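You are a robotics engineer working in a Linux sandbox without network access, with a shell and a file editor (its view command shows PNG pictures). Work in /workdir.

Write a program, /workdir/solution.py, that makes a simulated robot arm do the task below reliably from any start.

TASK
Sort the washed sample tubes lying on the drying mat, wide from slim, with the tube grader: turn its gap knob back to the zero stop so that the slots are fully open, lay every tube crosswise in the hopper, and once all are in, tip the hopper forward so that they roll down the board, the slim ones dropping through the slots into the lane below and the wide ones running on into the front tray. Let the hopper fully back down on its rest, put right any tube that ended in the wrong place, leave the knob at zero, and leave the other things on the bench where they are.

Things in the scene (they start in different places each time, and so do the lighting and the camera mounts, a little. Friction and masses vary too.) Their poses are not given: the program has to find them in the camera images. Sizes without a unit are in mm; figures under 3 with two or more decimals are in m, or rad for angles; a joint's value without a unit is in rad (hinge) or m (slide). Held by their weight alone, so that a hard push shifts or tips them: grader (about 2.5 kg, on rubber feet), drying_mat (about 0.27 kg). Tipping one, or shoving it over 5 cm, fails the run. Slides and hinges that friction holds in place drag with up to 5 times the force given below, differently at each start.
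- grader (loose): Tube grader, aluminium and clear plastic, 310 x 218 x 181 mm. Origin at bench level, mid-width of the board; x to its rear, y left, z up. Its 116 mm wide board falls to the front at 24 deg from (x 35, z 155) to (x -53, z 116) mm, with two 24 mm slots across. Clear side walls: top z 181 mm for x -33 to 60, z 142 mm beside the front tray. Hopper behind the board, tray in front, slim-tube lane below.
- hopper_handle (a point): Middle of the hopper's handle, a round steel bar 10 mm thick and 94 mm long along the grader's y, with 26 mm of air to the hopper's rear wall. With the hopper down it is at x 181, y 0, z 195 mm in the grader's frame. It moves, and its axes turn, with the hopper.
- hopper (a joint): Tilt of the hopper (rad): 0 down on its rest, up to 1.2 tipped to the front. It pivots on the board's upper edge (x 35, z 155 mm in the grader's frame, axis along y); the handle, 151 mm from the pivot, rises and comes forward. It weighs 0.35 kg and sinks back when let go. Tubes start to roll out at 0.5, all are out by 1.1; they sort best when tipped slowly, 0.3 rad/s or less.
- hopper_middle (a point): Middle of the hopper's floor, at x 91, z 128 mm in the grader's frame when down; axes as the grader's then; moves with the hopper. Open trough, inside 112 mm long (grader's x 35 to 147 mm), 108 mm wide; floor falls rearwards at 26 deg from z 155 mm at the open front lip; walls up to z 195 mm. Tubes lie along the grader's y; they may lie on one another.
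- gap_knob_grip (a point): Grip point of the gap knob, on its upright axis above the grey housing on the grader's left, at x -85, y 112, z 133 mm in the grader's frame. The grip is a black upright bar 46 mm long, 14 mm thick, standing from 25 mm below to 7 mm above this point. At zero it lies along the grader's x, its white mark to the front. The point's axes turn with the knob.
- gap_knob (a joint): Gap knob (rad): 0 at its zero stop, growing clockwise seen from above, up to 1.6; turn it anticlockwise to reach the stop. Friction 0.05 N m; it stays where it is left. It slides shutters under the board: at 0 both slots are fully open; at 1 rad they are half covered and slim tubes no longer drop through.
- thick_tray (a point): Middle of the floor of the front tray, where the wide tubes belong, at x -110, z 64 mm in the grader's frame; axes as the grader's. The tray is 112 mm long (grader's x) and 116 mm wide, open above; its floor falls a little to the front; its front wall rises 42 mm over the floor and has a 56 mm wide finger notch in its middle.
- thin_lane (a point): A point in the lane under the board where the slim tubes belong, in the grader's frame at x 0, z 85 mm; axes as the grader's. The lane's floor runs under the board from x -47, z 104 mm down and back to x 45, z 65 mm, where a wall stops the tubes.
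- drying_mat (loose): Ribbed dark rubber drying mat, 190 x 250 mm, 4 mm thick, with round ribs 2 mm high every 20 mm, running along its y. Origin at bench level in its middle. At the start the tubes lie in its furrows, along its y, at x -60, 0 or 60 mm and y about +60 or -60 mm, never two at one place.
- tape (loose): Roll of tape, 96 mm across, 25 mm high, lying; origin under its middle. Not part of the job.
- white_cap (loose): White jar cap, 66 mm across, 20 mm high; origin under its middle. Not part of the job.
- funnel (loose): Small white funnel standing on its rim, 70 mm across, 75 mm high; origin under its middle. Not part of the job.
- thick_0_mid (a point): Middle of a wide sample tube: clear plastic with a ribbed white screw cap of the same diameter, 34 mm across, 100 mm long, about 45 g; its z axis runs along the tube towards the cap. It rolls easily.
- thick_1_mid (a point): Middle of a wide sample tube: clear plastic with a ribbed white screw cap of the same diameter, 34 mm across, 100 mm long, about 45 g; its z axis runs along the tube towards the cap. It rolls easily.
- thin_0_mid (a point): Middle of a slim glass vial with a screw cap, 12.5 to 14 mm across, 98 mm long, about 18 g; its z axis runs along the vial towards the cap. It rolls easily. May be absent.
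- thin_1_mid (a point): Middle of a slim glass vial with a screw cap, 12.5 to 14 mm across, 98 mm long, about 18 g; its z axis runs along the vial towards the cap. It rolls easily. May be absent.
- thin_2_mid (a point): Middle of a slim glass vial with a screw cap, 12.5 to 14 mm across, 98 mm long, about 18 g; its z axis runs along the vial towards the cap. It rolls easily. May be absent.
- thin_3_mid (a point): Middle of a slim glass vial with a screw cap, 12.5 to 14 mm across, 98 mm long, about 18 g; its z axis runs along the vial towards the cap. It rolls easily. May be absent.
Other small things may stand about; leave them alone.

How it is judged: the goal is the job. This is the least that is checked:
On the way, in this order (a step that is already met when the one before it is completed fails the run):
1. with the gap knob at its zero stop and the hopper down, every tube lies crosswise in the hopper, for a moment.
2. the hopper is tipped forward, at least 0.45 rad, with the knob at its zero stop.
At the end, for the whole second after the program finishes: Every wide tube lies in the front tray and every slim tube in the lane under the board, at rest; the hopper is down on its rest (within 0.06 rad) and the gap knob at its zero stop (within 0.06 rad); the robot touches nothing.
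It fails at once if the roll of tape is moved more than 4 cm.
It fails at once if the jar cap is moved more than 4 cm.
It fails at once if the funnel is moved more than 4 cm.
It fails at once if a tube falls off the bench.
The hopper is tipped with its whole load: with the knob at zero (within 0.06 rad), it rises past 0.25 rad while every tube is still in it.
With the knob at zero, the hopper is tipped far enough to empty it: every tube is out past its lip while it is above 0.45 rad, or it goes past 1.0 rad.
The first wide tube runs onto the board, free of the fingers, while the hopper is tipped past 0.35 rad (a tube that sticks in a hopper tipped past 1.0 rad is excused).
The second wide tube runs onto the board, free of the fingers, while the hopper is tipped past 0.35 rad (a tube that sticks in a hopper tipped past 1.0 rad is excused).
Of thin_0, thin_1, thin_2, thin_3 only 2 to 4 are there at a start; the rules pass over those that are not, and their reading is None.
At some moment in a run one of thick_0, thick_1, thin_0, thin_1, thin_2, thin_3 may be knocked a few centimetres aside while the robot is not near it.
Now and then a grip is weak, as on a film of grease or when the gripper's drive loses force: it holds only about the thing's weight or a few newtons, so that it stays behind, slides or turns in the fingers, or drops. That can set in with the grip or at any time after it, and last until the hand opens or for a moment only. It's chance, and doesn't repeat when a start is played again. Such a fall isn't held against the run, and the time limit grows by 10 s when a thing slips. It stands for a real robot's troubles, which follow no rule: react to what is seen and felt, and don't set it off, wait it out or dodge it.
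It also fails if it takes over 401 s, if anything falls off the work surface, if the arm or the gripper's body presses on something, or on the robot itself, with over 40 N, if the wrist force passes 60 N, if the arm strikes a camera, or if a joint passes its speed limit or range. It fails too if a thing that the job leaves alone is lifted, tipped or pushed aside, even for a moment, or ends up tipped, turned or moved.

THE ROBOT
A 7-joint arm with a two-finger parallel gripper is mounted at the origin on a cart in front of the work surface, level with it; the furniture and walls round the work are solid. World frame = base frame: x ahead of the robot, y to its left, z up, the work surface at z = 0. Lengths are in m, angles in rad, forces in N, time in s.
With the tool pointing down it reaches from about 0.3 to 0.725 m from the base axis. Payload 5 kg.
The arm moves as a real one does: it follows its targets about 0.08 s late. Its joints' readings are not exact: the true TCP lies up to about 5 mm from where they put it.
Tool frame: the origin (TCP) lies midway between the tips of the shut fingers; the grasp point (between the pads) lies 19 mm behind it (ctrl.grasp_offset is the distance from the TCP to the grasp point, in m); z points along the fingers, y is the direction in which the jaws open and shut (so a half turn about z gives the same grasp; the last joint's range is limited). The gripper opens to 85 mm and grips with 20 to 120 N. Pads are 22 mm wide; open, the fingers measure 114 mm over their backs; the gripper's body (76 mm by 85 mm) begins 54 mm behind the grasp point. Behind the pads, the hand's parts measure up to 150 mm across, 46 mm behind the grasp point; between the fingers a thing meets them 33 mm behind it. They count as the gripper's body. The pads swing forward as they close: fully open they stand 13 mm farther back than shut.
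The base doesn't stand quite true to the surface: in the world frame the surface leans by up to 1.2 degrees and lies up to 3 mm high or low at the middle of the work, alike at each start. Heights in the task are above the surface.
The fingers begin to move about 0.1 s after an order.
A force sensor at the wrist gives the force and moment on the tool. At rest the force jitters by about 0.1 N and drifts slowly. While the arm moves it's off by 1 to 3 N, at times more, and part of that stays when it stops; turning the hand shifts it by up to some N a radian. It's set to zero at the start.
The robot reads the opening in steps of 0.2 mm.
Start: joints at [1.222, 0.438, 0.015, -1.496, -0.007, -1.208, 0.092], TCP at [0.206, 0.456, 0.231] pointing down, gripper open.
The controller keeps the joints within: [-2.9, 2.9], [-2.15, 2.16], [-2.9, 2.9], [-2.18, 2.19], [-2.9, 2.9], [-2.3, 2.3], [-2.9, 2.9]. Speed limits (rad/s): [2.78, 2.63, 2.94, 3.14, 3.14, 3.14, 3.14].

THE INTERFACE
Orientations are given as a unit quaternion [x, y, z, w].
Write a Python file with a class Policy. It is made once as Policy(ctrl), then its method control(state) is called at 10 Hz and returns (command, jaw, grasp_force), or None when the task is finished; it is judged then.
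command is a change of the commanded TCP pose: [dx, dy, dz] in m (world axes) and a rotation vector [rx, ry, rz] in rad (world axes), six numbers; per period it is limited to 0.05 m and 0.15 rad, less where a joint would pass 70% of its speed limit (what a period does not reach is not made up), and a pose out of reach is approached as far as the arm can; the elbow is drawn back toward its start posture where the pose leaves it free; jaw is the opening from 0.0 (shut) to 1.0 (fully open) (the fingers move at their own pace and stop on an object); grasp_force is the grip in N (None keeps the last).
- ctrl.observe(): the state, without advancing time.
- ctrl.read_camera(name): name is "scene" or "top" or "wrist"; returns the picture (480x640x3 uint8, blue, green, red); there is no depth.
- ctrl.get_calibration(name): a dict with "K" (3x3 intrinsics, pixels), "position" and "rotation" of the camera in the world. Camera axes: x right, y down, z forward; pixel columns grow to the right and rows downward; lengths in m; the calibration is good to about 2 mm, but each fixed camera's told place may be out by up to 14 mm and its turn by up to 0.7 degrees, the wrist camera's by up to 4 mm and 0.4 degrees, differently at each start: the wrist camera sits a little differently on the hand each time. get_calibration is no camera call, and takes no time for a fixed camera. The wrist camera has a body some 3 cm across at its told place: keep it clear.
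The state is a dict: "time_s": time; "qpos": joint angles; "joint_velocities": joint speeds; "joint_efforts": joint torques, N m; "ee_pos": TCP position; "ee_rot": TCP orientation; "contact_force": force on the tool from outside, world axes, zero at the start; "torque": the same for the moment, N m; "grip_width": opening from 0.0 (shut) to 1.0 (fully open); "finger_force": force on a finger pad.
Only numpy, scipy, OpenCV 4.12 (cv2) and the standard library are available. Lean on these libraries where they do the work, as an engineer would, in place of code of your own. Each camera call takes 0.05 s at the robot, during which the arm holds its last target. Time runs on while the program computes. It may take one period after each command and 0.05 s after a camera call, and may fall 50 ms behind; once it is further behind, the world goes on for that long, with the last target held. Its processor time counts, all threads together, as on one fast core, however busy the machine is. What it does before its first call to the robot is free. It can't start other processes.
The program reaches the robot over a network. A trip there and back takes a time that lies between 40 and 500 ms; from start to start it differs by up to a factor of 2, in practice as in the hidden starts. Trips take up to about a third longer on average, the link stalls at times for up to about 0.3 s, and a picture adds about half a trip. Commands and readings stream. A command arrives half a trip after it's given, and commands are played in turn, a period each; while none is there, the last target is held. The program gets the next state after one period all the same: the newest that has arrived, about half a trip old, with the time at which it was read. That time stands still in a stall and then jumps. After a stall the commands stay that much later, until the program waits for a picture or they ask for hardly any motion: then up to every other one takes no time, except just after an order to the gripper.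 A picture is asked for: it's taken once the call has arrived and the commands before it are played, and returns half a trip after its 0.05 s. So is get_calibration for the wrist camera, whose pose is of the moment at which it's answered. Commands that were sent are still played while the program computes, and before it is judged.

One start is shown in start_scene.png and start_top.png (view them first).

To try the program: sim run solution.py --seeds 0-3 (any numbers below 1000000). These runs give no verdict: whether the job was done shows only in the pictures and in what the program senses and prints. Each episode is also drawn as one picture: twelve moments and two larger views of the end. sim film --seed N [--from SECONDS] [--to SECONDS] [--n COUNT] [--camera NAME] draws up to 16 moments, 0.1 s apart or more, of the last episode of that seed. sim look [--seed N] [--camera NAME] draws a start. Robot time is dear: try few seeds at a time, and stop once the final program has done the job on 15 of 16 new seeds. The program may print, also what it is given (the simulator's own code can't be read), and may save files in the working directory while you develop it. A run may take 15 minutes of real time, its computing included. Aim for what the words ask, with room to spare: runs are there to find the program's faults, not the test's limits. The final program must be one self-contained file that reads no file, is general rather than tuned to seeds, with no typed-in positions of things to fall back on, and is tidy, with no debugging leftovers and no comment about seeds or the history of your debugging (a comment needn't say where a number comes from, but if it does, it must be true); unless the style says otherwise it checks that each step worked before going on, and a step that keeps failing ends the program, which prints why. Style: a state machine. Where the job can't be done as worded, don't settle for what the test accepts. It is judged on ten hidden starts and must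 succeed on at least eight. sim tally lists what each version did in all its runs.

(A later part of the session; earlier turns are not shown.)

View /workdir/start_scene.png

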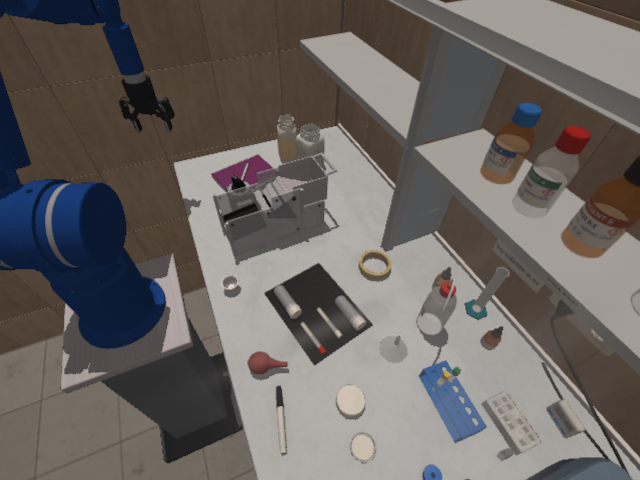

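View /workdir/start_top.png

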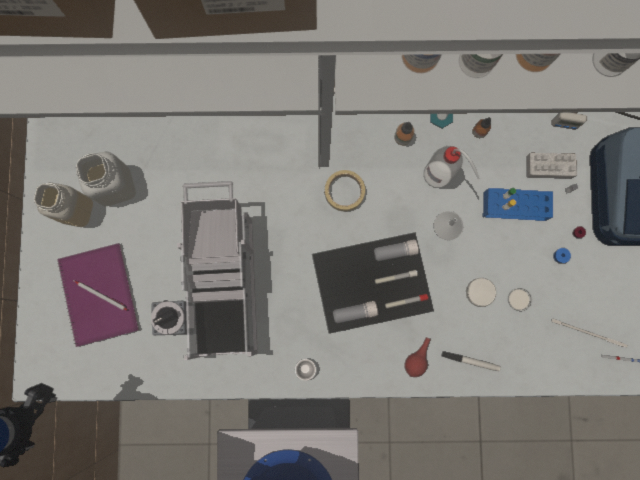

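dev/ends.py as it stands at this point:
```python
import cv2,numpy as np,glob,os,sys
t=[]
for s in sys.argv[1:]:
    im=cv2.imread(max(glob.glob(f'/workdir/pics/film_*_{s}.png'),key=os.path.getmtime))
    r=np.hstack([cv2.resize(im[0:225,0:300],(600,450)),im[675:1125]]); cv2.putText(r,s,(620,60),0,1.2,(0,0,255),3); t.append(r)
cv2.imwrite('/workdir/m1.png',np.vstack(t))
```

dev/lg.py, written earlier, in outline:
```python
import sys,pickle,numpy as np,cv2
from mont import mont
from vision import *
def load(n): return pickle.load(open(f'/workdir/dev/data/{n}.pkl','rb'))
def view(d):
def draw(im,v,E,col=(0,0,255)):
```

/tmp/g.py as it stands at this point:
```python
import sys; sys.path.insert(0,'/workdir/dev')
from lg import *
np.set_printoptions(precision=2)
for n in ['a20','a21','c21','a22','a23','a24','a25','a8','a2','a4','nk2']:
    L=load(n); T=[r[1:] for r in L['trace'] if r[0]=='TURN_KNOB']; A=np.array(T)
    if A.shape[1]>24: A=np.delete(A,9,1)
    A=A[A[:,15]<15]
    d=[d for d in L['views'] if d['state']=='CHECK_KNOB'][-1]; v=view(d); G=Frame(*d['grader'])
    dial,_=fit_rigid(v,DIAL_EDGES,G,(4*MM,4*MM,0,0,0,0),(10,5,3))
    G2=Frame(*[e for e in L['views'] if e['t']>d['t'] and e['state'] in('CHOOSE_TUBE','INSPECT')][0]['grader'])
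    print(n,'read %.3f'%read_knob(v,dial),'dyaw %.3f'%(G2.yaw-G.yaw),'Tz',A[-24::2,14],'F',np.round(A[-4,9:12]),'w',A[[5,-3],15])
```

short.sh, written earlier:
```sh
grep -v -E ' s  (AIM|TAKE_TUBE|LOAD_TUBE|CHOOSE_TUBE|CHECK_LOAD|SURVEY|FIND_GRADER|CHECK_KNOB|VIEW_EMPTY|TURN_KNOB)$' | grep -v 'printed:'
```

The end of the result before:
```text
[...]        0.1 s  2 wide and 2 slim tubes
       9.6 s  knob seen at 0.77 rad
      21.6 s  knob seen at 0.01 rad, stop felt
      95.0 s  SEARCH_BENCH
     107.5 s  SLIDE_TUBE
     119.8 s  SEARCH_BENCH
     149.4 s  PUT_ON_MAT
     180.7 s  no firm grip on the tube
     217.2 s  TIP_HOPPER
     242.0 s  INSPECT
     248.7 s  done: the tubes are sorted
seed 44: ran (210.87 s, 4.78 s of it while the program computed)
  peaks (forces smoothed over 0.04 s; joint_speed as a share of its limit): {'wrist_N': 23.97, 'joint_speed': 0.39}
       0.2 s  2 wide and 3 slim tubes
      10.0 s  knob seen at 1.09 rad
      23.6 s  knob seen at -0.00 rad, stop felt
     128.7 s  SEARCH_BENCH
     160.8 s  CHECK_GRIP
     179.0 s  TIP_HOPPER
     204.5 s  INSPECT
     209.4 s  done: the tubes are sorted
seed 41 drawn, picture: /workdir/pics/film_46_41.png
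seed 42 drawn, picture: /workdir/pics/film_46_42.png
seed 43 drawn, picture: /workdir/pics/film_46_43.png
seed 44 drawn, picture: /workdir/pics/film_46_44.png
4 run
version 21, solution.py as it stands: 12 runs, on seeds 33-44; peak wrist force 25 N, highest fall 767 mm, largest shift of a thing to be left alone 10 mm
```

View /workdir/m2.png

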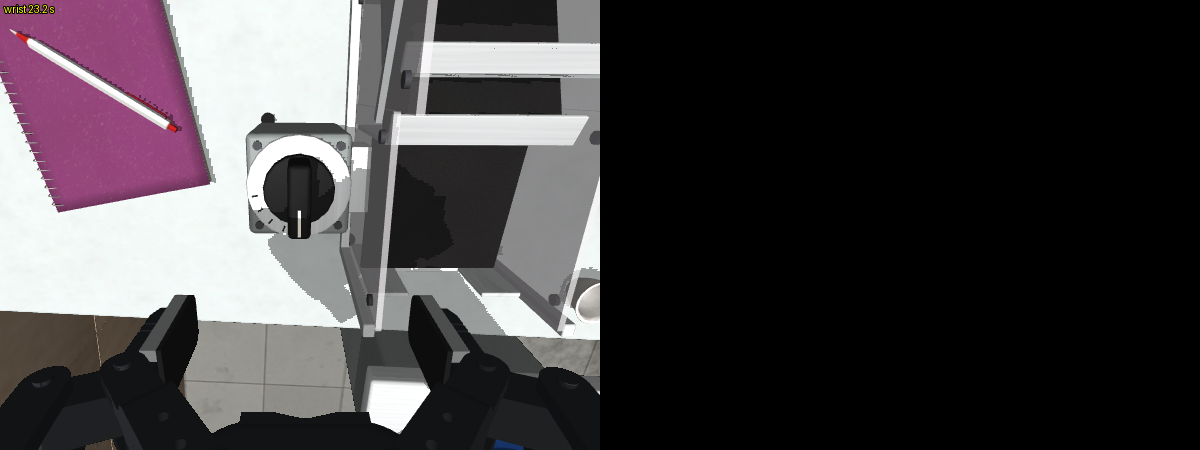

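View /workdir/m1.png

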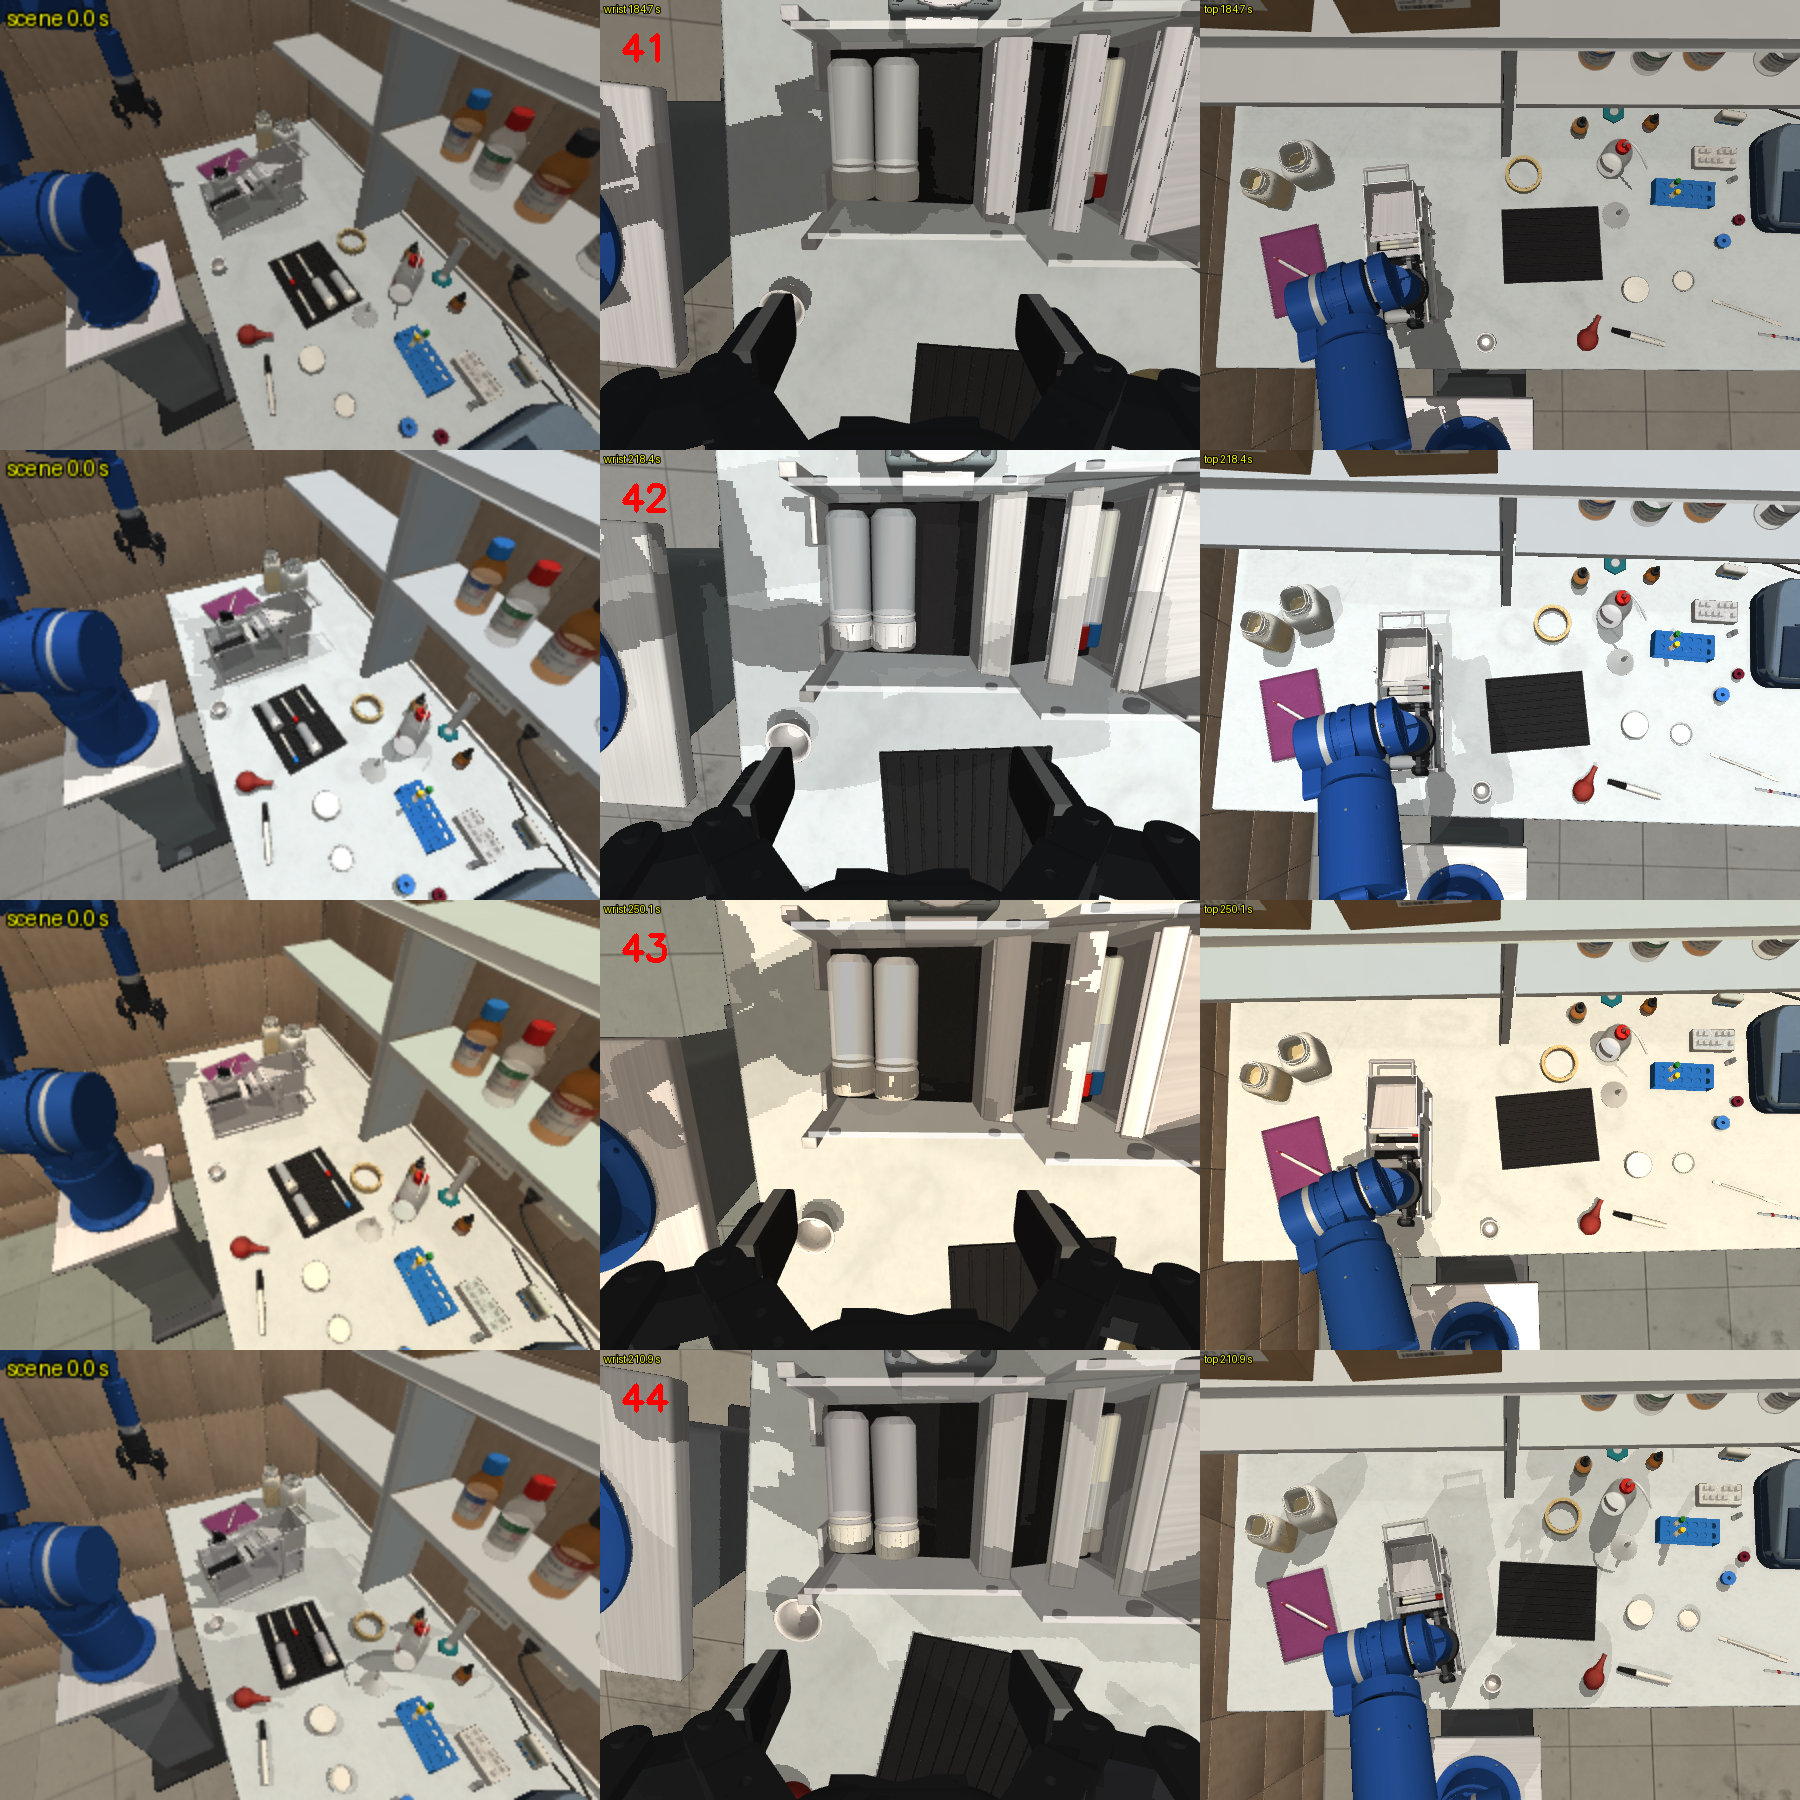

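```bash
cd /workdir; cat > /tmp/t.py <<'E'
import subprocess,re,cv2,numpy as np
def frame(s,t):
    o=subprocess.run(f'sim film --seed {s} --from {t} --to {t+.1} --n 1 --camera top',shell=True,capture_output=True,text=True).stdout
    return cv2.imread(re.search(r'/workdir\S+png',o).group())[:450,:600]
def tape(im):
    b,g,r=cv2.split(im.astype(float)); m=((r-b>45)&(g-b>25)&(r>130)&(g>110)).astype(np.uint8); m[:135]=0;m[230:]=0;m[:,:290]=0;m[:,395:]=0
    c=max(cv2.findContours(cv2.morphologyEx(m,cv2.MORPH_CLOSE,np.ones((3,3))),0,1)[0],key=len); return np.round(cv2.minEnclosingCircle(c)[0],1)
rows=[]
for s,ts in ((42,(0,125.5,150,217)),(43,(0,100,125,248)),(44,(0,133.5,182,209))):
    F=[frame(s,t) for t in ts]; print(s,[tape(f) for f in F])
    rows.append(np.hstack([cv2.resize(f[120:360,260:480],None,fx=2,fy=2,interpolation=cv2.INTER_CUBIC) for f in F]))
cv2.imwrite('/workdir/m1.png',np.vstack(rows))
E
python3 /tmp/t.py
```

View /workdir/m1.png

```text
42 [array([353.1, 175.9]), array([351.9, 172.4]), array([351.9, 172.4]), array([351.9, 172.4])]
43 [array([359.3, 165. ]), array([358.9, 163.6]), array([360.1, 163.4]), array([359.5, 162.5])]
44 [array([362.9, 164.9]), array([362.9, 164.9]), array([362.9, 164.9]), array([362.9, 164.9])]
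```

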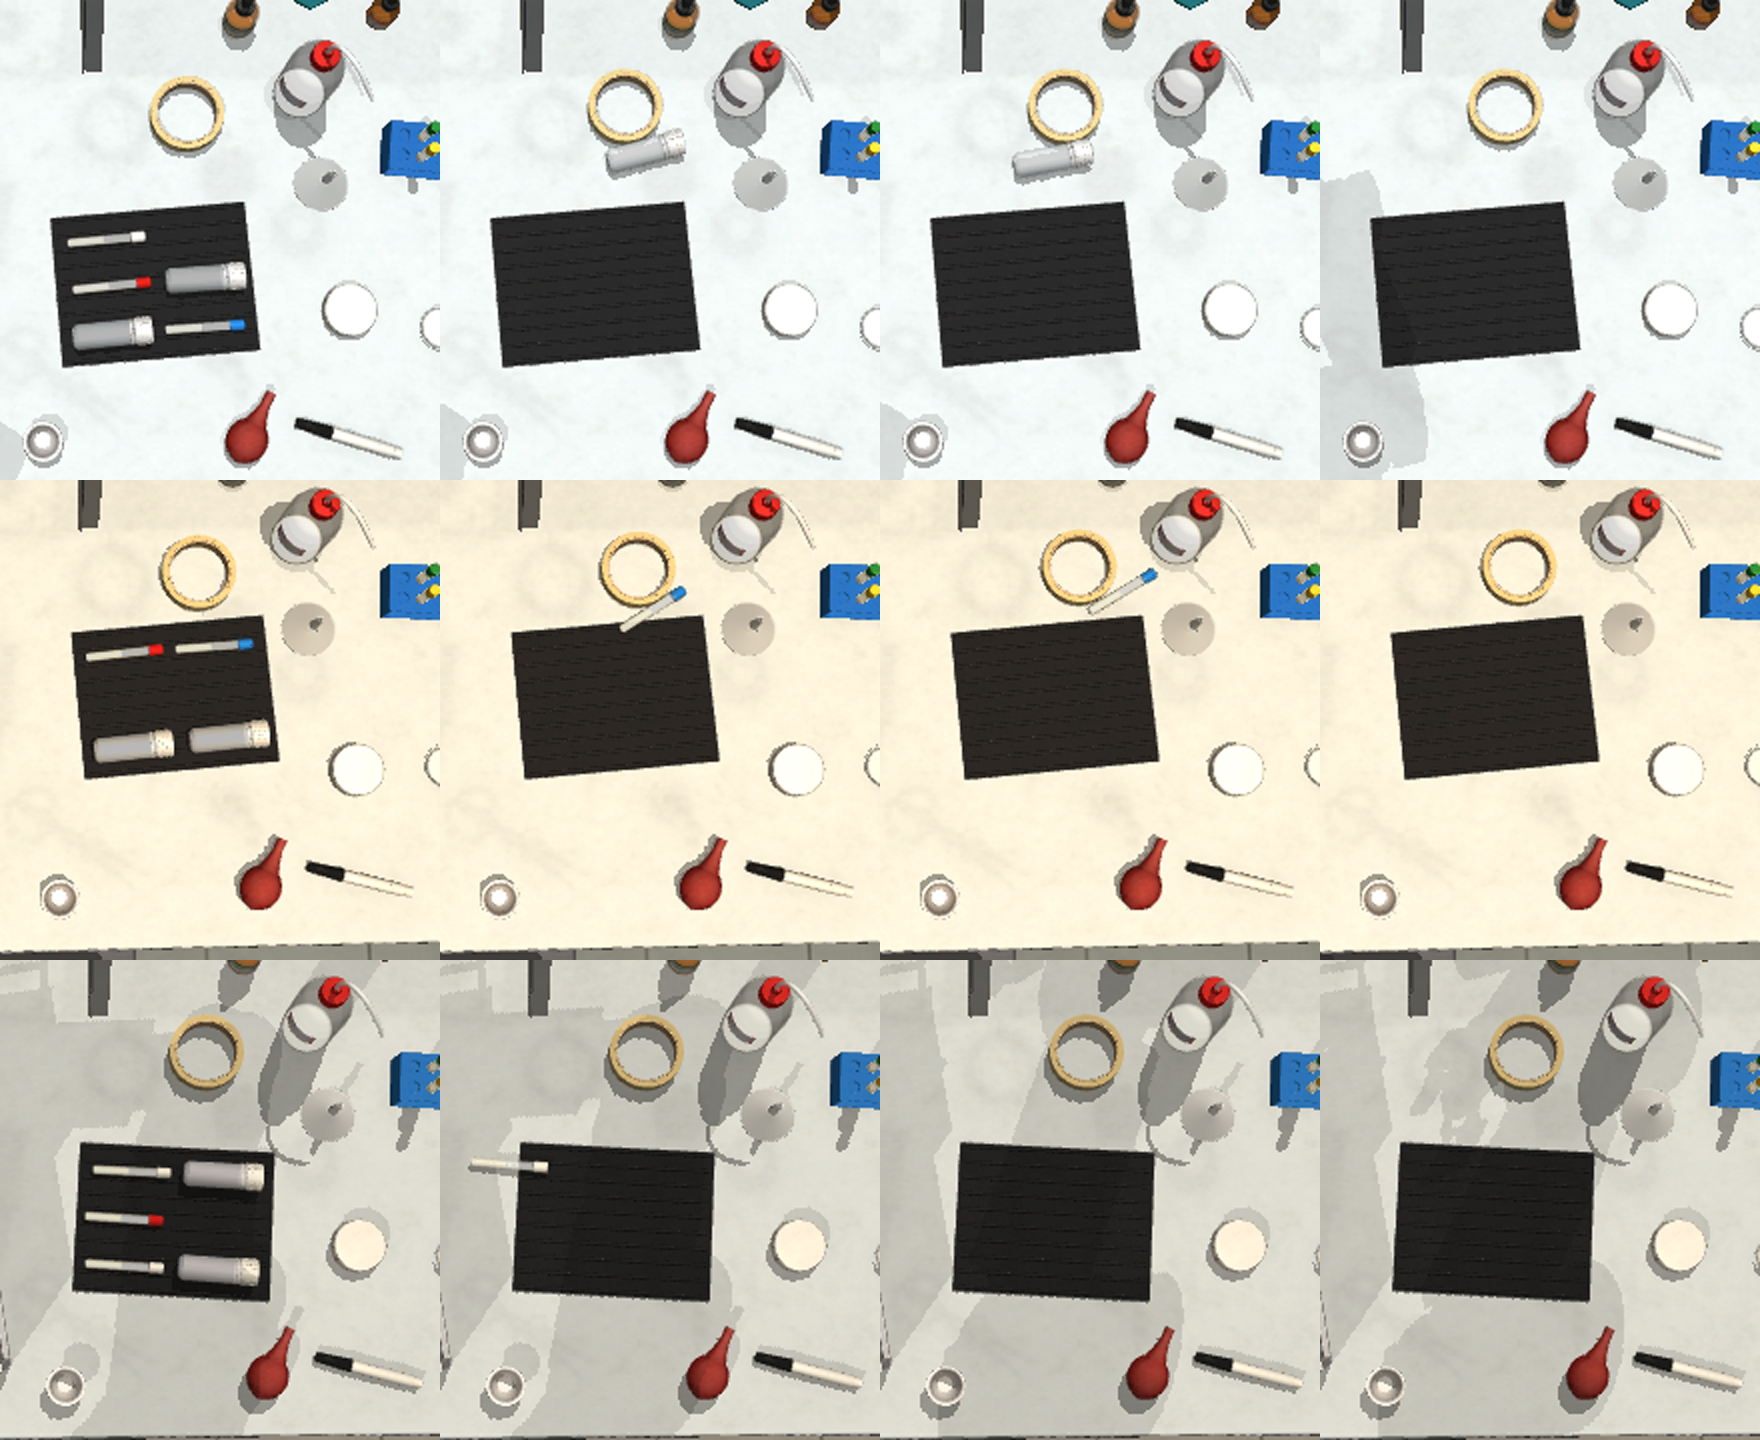

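```bash
cd /workdir; sim run solution.py --seeds 45-48 | tee dev/o_5.txt | sh dev/short.sh; sim tally | tail -1; python3 dev/ends.py 45 46 47 48
```

View /workdir/m1.png

```text
seed 45: ran (226.47 s, 5.96 s of it while the program computed)
  peaks (forces smoothed over 0.04 s; joint_speed as a share of its limit): {'wrist_N': 24.56, 'joint_speed': 0.38}
       0.3 s  2 wide and 4 slim tubes
      11.3 s  knob seen at 1.16 rad
      25.2 s  knob seen at 0.01 rad, stop felt
     156.3 s  SEARCH_BENCH
     177.0 s  CHECK_GRIP
     194.8 s  TIP_HOPPER
     219.9 s  INSPECT
     224.8 s  done: the tubes are sorted
seed 46: ran (221.5 s, 5.51 s of it while the program computed)
  peaks (forces smoothed over 0.04 s; joint_speed as a share of its limit): {'wrist_N': 19.68, 'joint_speed': 0.38}
       0.2 s  2 wide and 2 slim tubes
      10.1 s  knob seen at 0.75 rad
      22.0 s  knob seen at 0.01 rad, stop felt
      39.6 s  no firm grip on the tube
      58.0 s  the tube caught on the way down
      58.6 s  PUT_ON_MAT
      97.9 s  the tube caught on the way down
      98.6 s  PUT_ON_MAT
     138.9 s  the tube caught on the way down
     139.6 s  PUT_ON_MAT
     178.5 s  the tube caught on the way down
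     179.1 s  PUT_ON_MAT
     219.9 s  the tube caught on the way down
     219.9 s  giving up in LOAD_TUBE: could not lower a tube into the grader in 4 tries
seed 47: ran (157.25 s, 4.29 s of it while the program computed)
  peaks (forces smoothed over 0.04 s; joint_speed as a share of its limit): {'wrist_N': 19.25, 'joint_speed': 0.38}
       0.2 s  2 wide and 2 slim tubes
      10.8 s  knob seen at 0.67 rad
      22.8 s  knob seen at 0.01 rad, stop felt
     124.1 s  TIP_HOPPER
     149.1 s  INSPECT
     155.8 s  done: the tubes are sorted
seed 48: ran (297.19 s, 7.38 s of it while the program computed)
  peaks (forces smoothed over 0.04 s; joint_speed as a share of its limit): {'wrist_N': 22.17, 'joint_speed': 0.38}
       0.2 s  2 wide and 4 slim tubes
      11.1 s  knob seen at 0.72 rad
      23.9 s  knob seen at 0.02 rad, stop felt
      43.3 s  no firm grip on the tube
     197.3 s  TIP_HOPPER
     222.9 s  INSPECT
     225.6 s  the hopper does not look empty and down
     225.6 s  TIP_HOPPER
     249.5 s  INSPECT
     254.8 s  a wide tube is stuck on the board
     277.6 s  PUT_RIGHT
     287.4 s  INSPECT
     295.7 s  done: the tubes are sorted
seed 45 drawn, picture: /workdir/pics/film_50_45.png
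seed 46 drawn, picture: /workdir/pics/film_50_46.png
seed 47 drawn, picture: /workdir/pics/film_50_47.png
seed 48 drawn, picture: /workdir/pics/film_50_48.png
4 run
version 21, solution.py as it stands: 16 runs, on seeds 33-48; peak wrist force 25 N, highest fall 767 mm, largest shift of a thing to be left alone 10 mm
```

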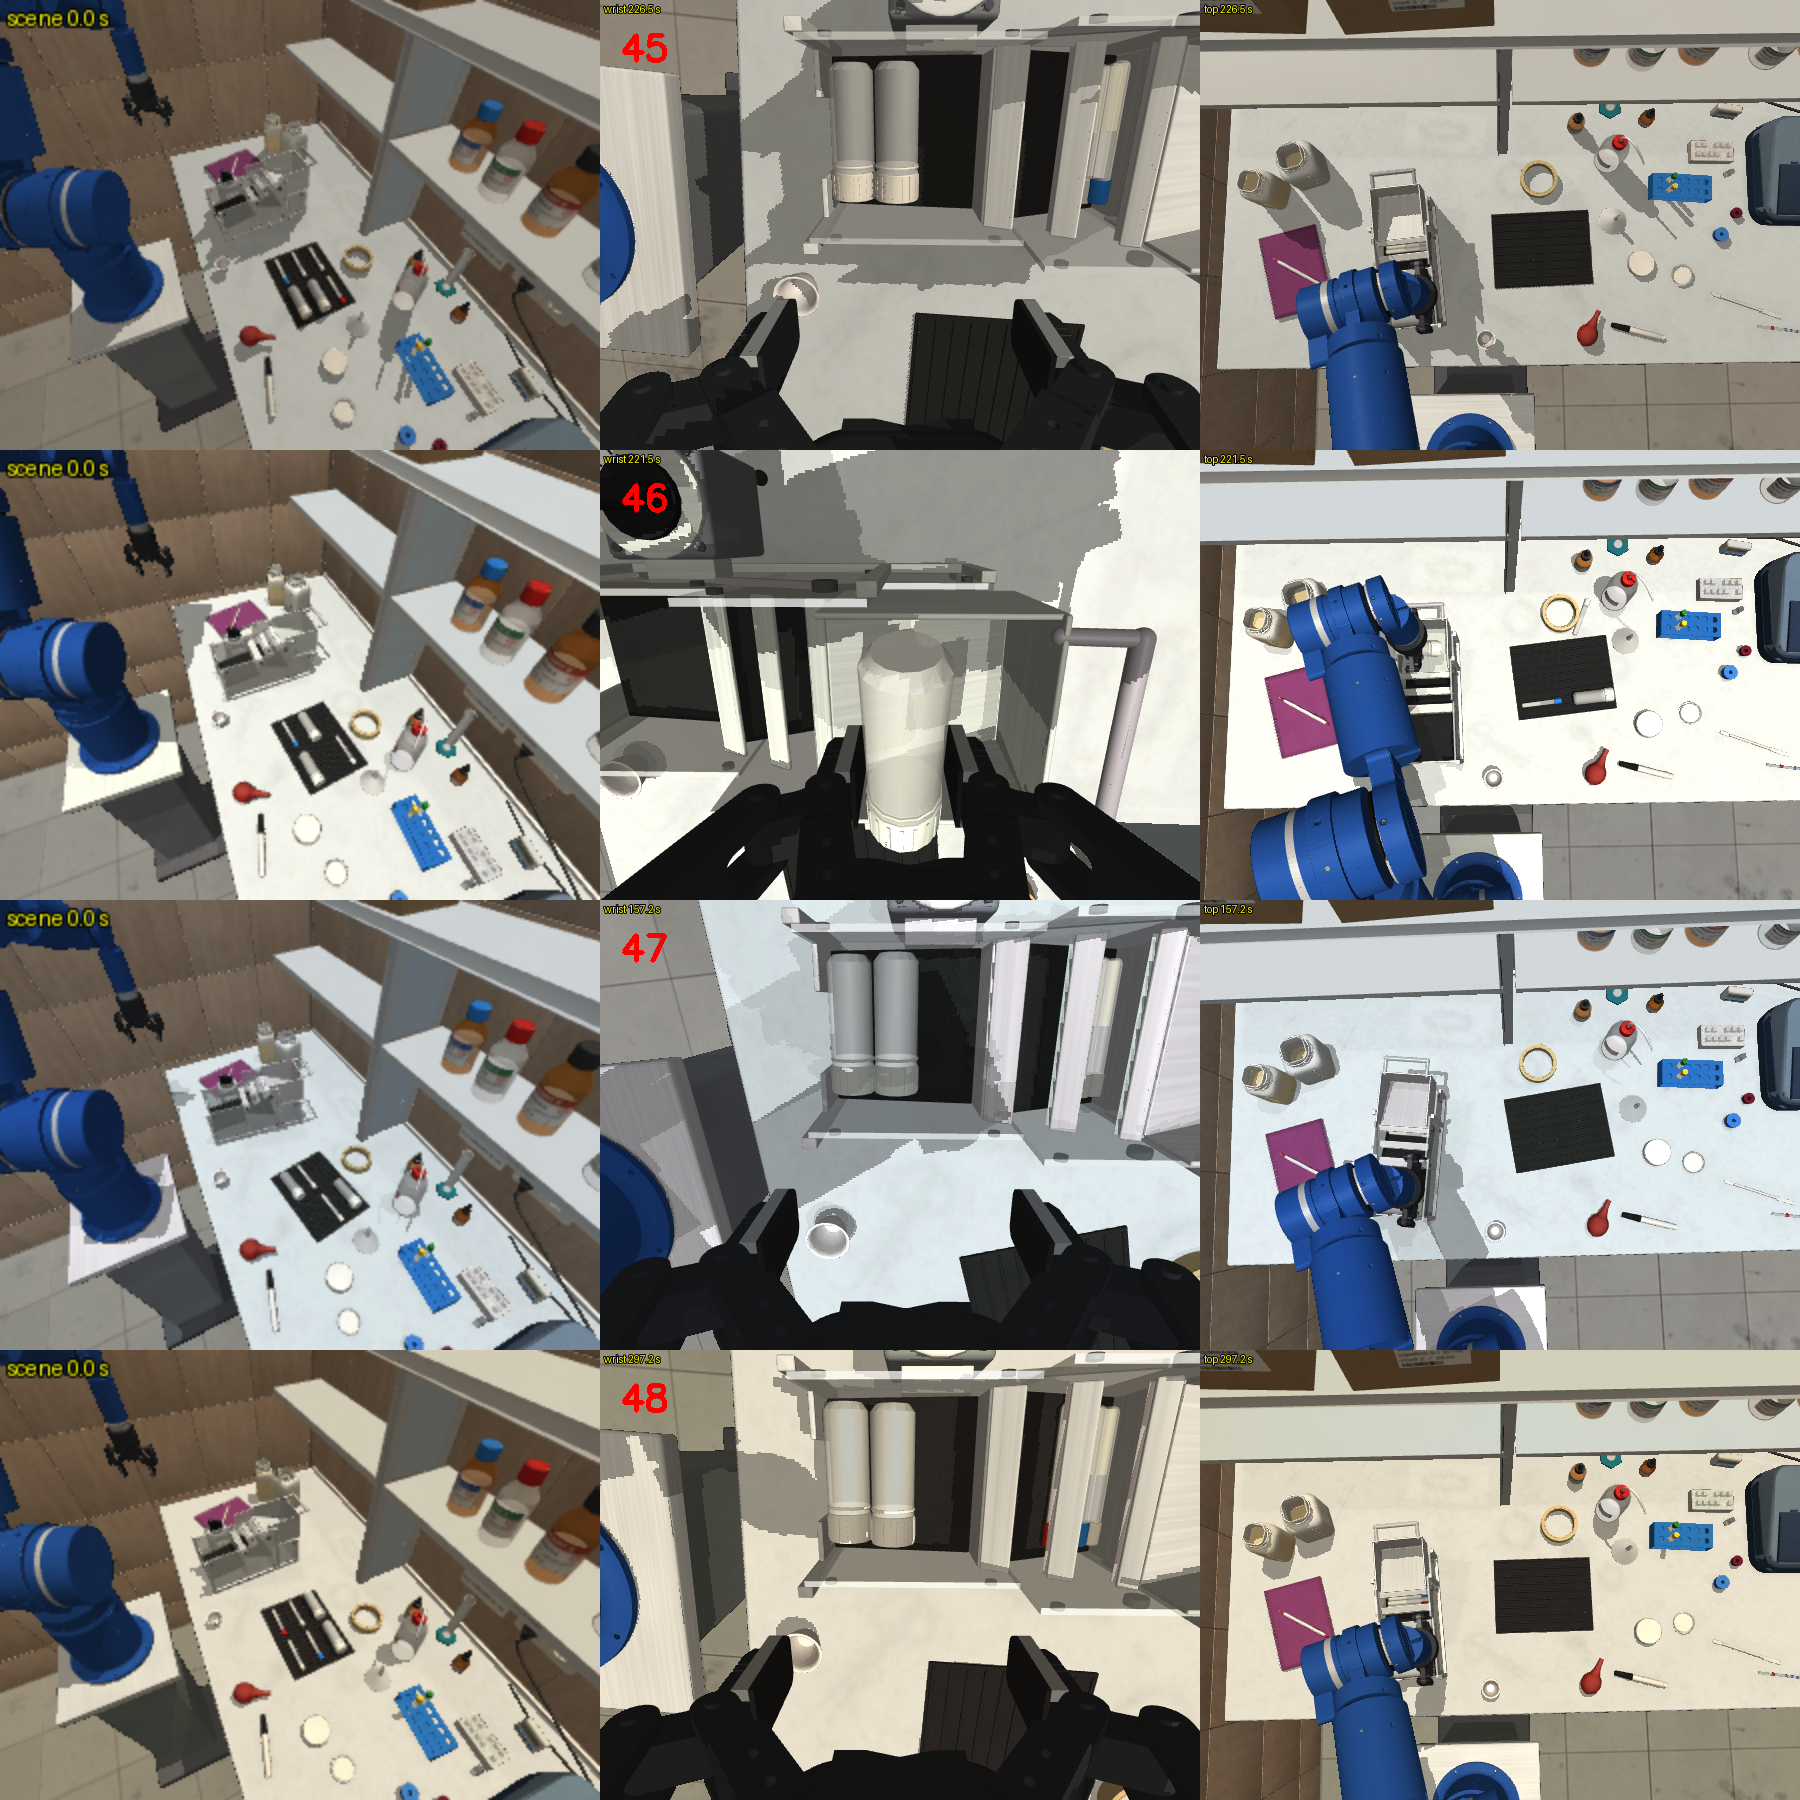

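```bash
cd /workdir/dev; cat > first.py <<'E'
_P2=Policy
class Policy(_P2):
    def load_tube(self):
        print('overhang',self.overhang); yield from super().load_tube(); return State.DONE
E
cat vision.py policy.py tail.py first.py > run2.py; cd ..; sim run dev/run2.py --seeds 46 | tee /tmp/o.txt; cd dev; n=$(grep -o 'log .*' /tmp/o.txt | head -1 | cut -c5-); cp data/$n.pkl data/a46.pkl; cat > /tmp/g.py <<'E'
import sys; sys.path.insert(0,'/workdir/dev')
from lg import *
L=load('a46'); V=L['views']; ims=[]
for i,d in enumerate(V):
    T=Frame(*d['tool']); print(i,d['state'],round(d['t']),show(T.inverse()*Frame(*d['cam'])), d['grader'] and show(Frame(*d['grader'])))
    if d['state'] in('TAKE_TUBE','LOAD_TUBE','FIND_GRADER','VIEW_EMPTY'):
        v=view(d); im=v.image.copy(); G=Frame(*d['grader'])
        if d['state']=='FIND_GRADER': G,s=locate(v,GRADER_EDGES,G); print(s)
        if d['state']=='LOAD_TUBE': G2,s=fit_rigid(v,GRADER_EDGES,G,(MM,MM,0,0,0,0),(6,4,3)); print(G.local(G2.pos)*1e3,s); G=G2
        if d['state']!='TAKE_TUBE': draw(im,v,placed(GRADER_EDGES,G))
        draw(im,v,placed(PAD_EDGES,T),(0,255,0)); ims.append(im)
mont(ims[:2]+ims[-2:],'/workdir/m1.png',2)
E
python3 /tmp/g.py
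```

View /workdir/m1.png

```text
seed 46: ran (46.75 s, 1.15 s of it while the program computed)
  peaks (forces smoothed over 0.04 s; joint_speed as a share of its limit): {'wrist_N': 19.62, 'joint_speed': 0.38}
  printed:
       0.2 s  2 wide and 2 slim tubes
      10.1 s  knob seen at 0.75 rad
      10.1 s  TURN_KNOB
    log 0460e4dc
      22.0 s  knob seen at 0.01 rad, stop felt
    overhang -0.006499999999999997
      44.5 s  the tube caught on the way down
      45.1 s  done: the tubes are sorted
    log 0460e4dc
seed 46 drawn, picture: /workdir/pics/film_51_46.png
1 run
0 SURVEY 0 [ -436.1   323.4 -1192.7  2731.1    -6.2   158.1] None
1 FIND_GRADER 6 [  77.    -2.  -146.9 1571.4   -0.2 -317.5] [499.8  95.    0.   36.4   0.    0. ]
0.7078651685393258
2 CHECK_KNOB 10 [  77.    -2.  -146.9 1571.4   -0.2 -317.5] [494.3 112.5   6.6  43.8   2.4  18. ]
3 CHECK_KNOB 22 [  77.    -2.  -146.9 1571.4   -0.2 -317.5] [494.3 112.5   6.6  43.8   2.4  18. ]
4 VIEW_EMPTY 26 [  77.    -2.  -146.9 1571.4   -0.2 -317.5] [494.3 112.5   6.6  43.8   2.4  18. ]
5 CHOOSE_TUBE 29 [  77.    -2.  -146.9 1571.4   -0.2 -317.5] [494.4 113.3   6.6  37.8   2.5  18. ]
6 AIM 32 [  77.    -2.  -146.9 1571.4   -0.2 -317.5] [494.4 113.3   6.6  37.8   2.5  18. ]
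7 TAKE_TUBE 38 [  77.    -2.  -146.9 1571.4   -0.2 -317.5] [494.4 113.3   6.6  37.8   2.5  18. ]
8 LOAD_TUBE 42 [  77.    -2.  -146.9 1571.4   -0.2 -317.5] [494.4 113.3   6.6  37.8   2.5  18. ]
[-0.2 -0.4 -0. ] 0.5168539325842697
```

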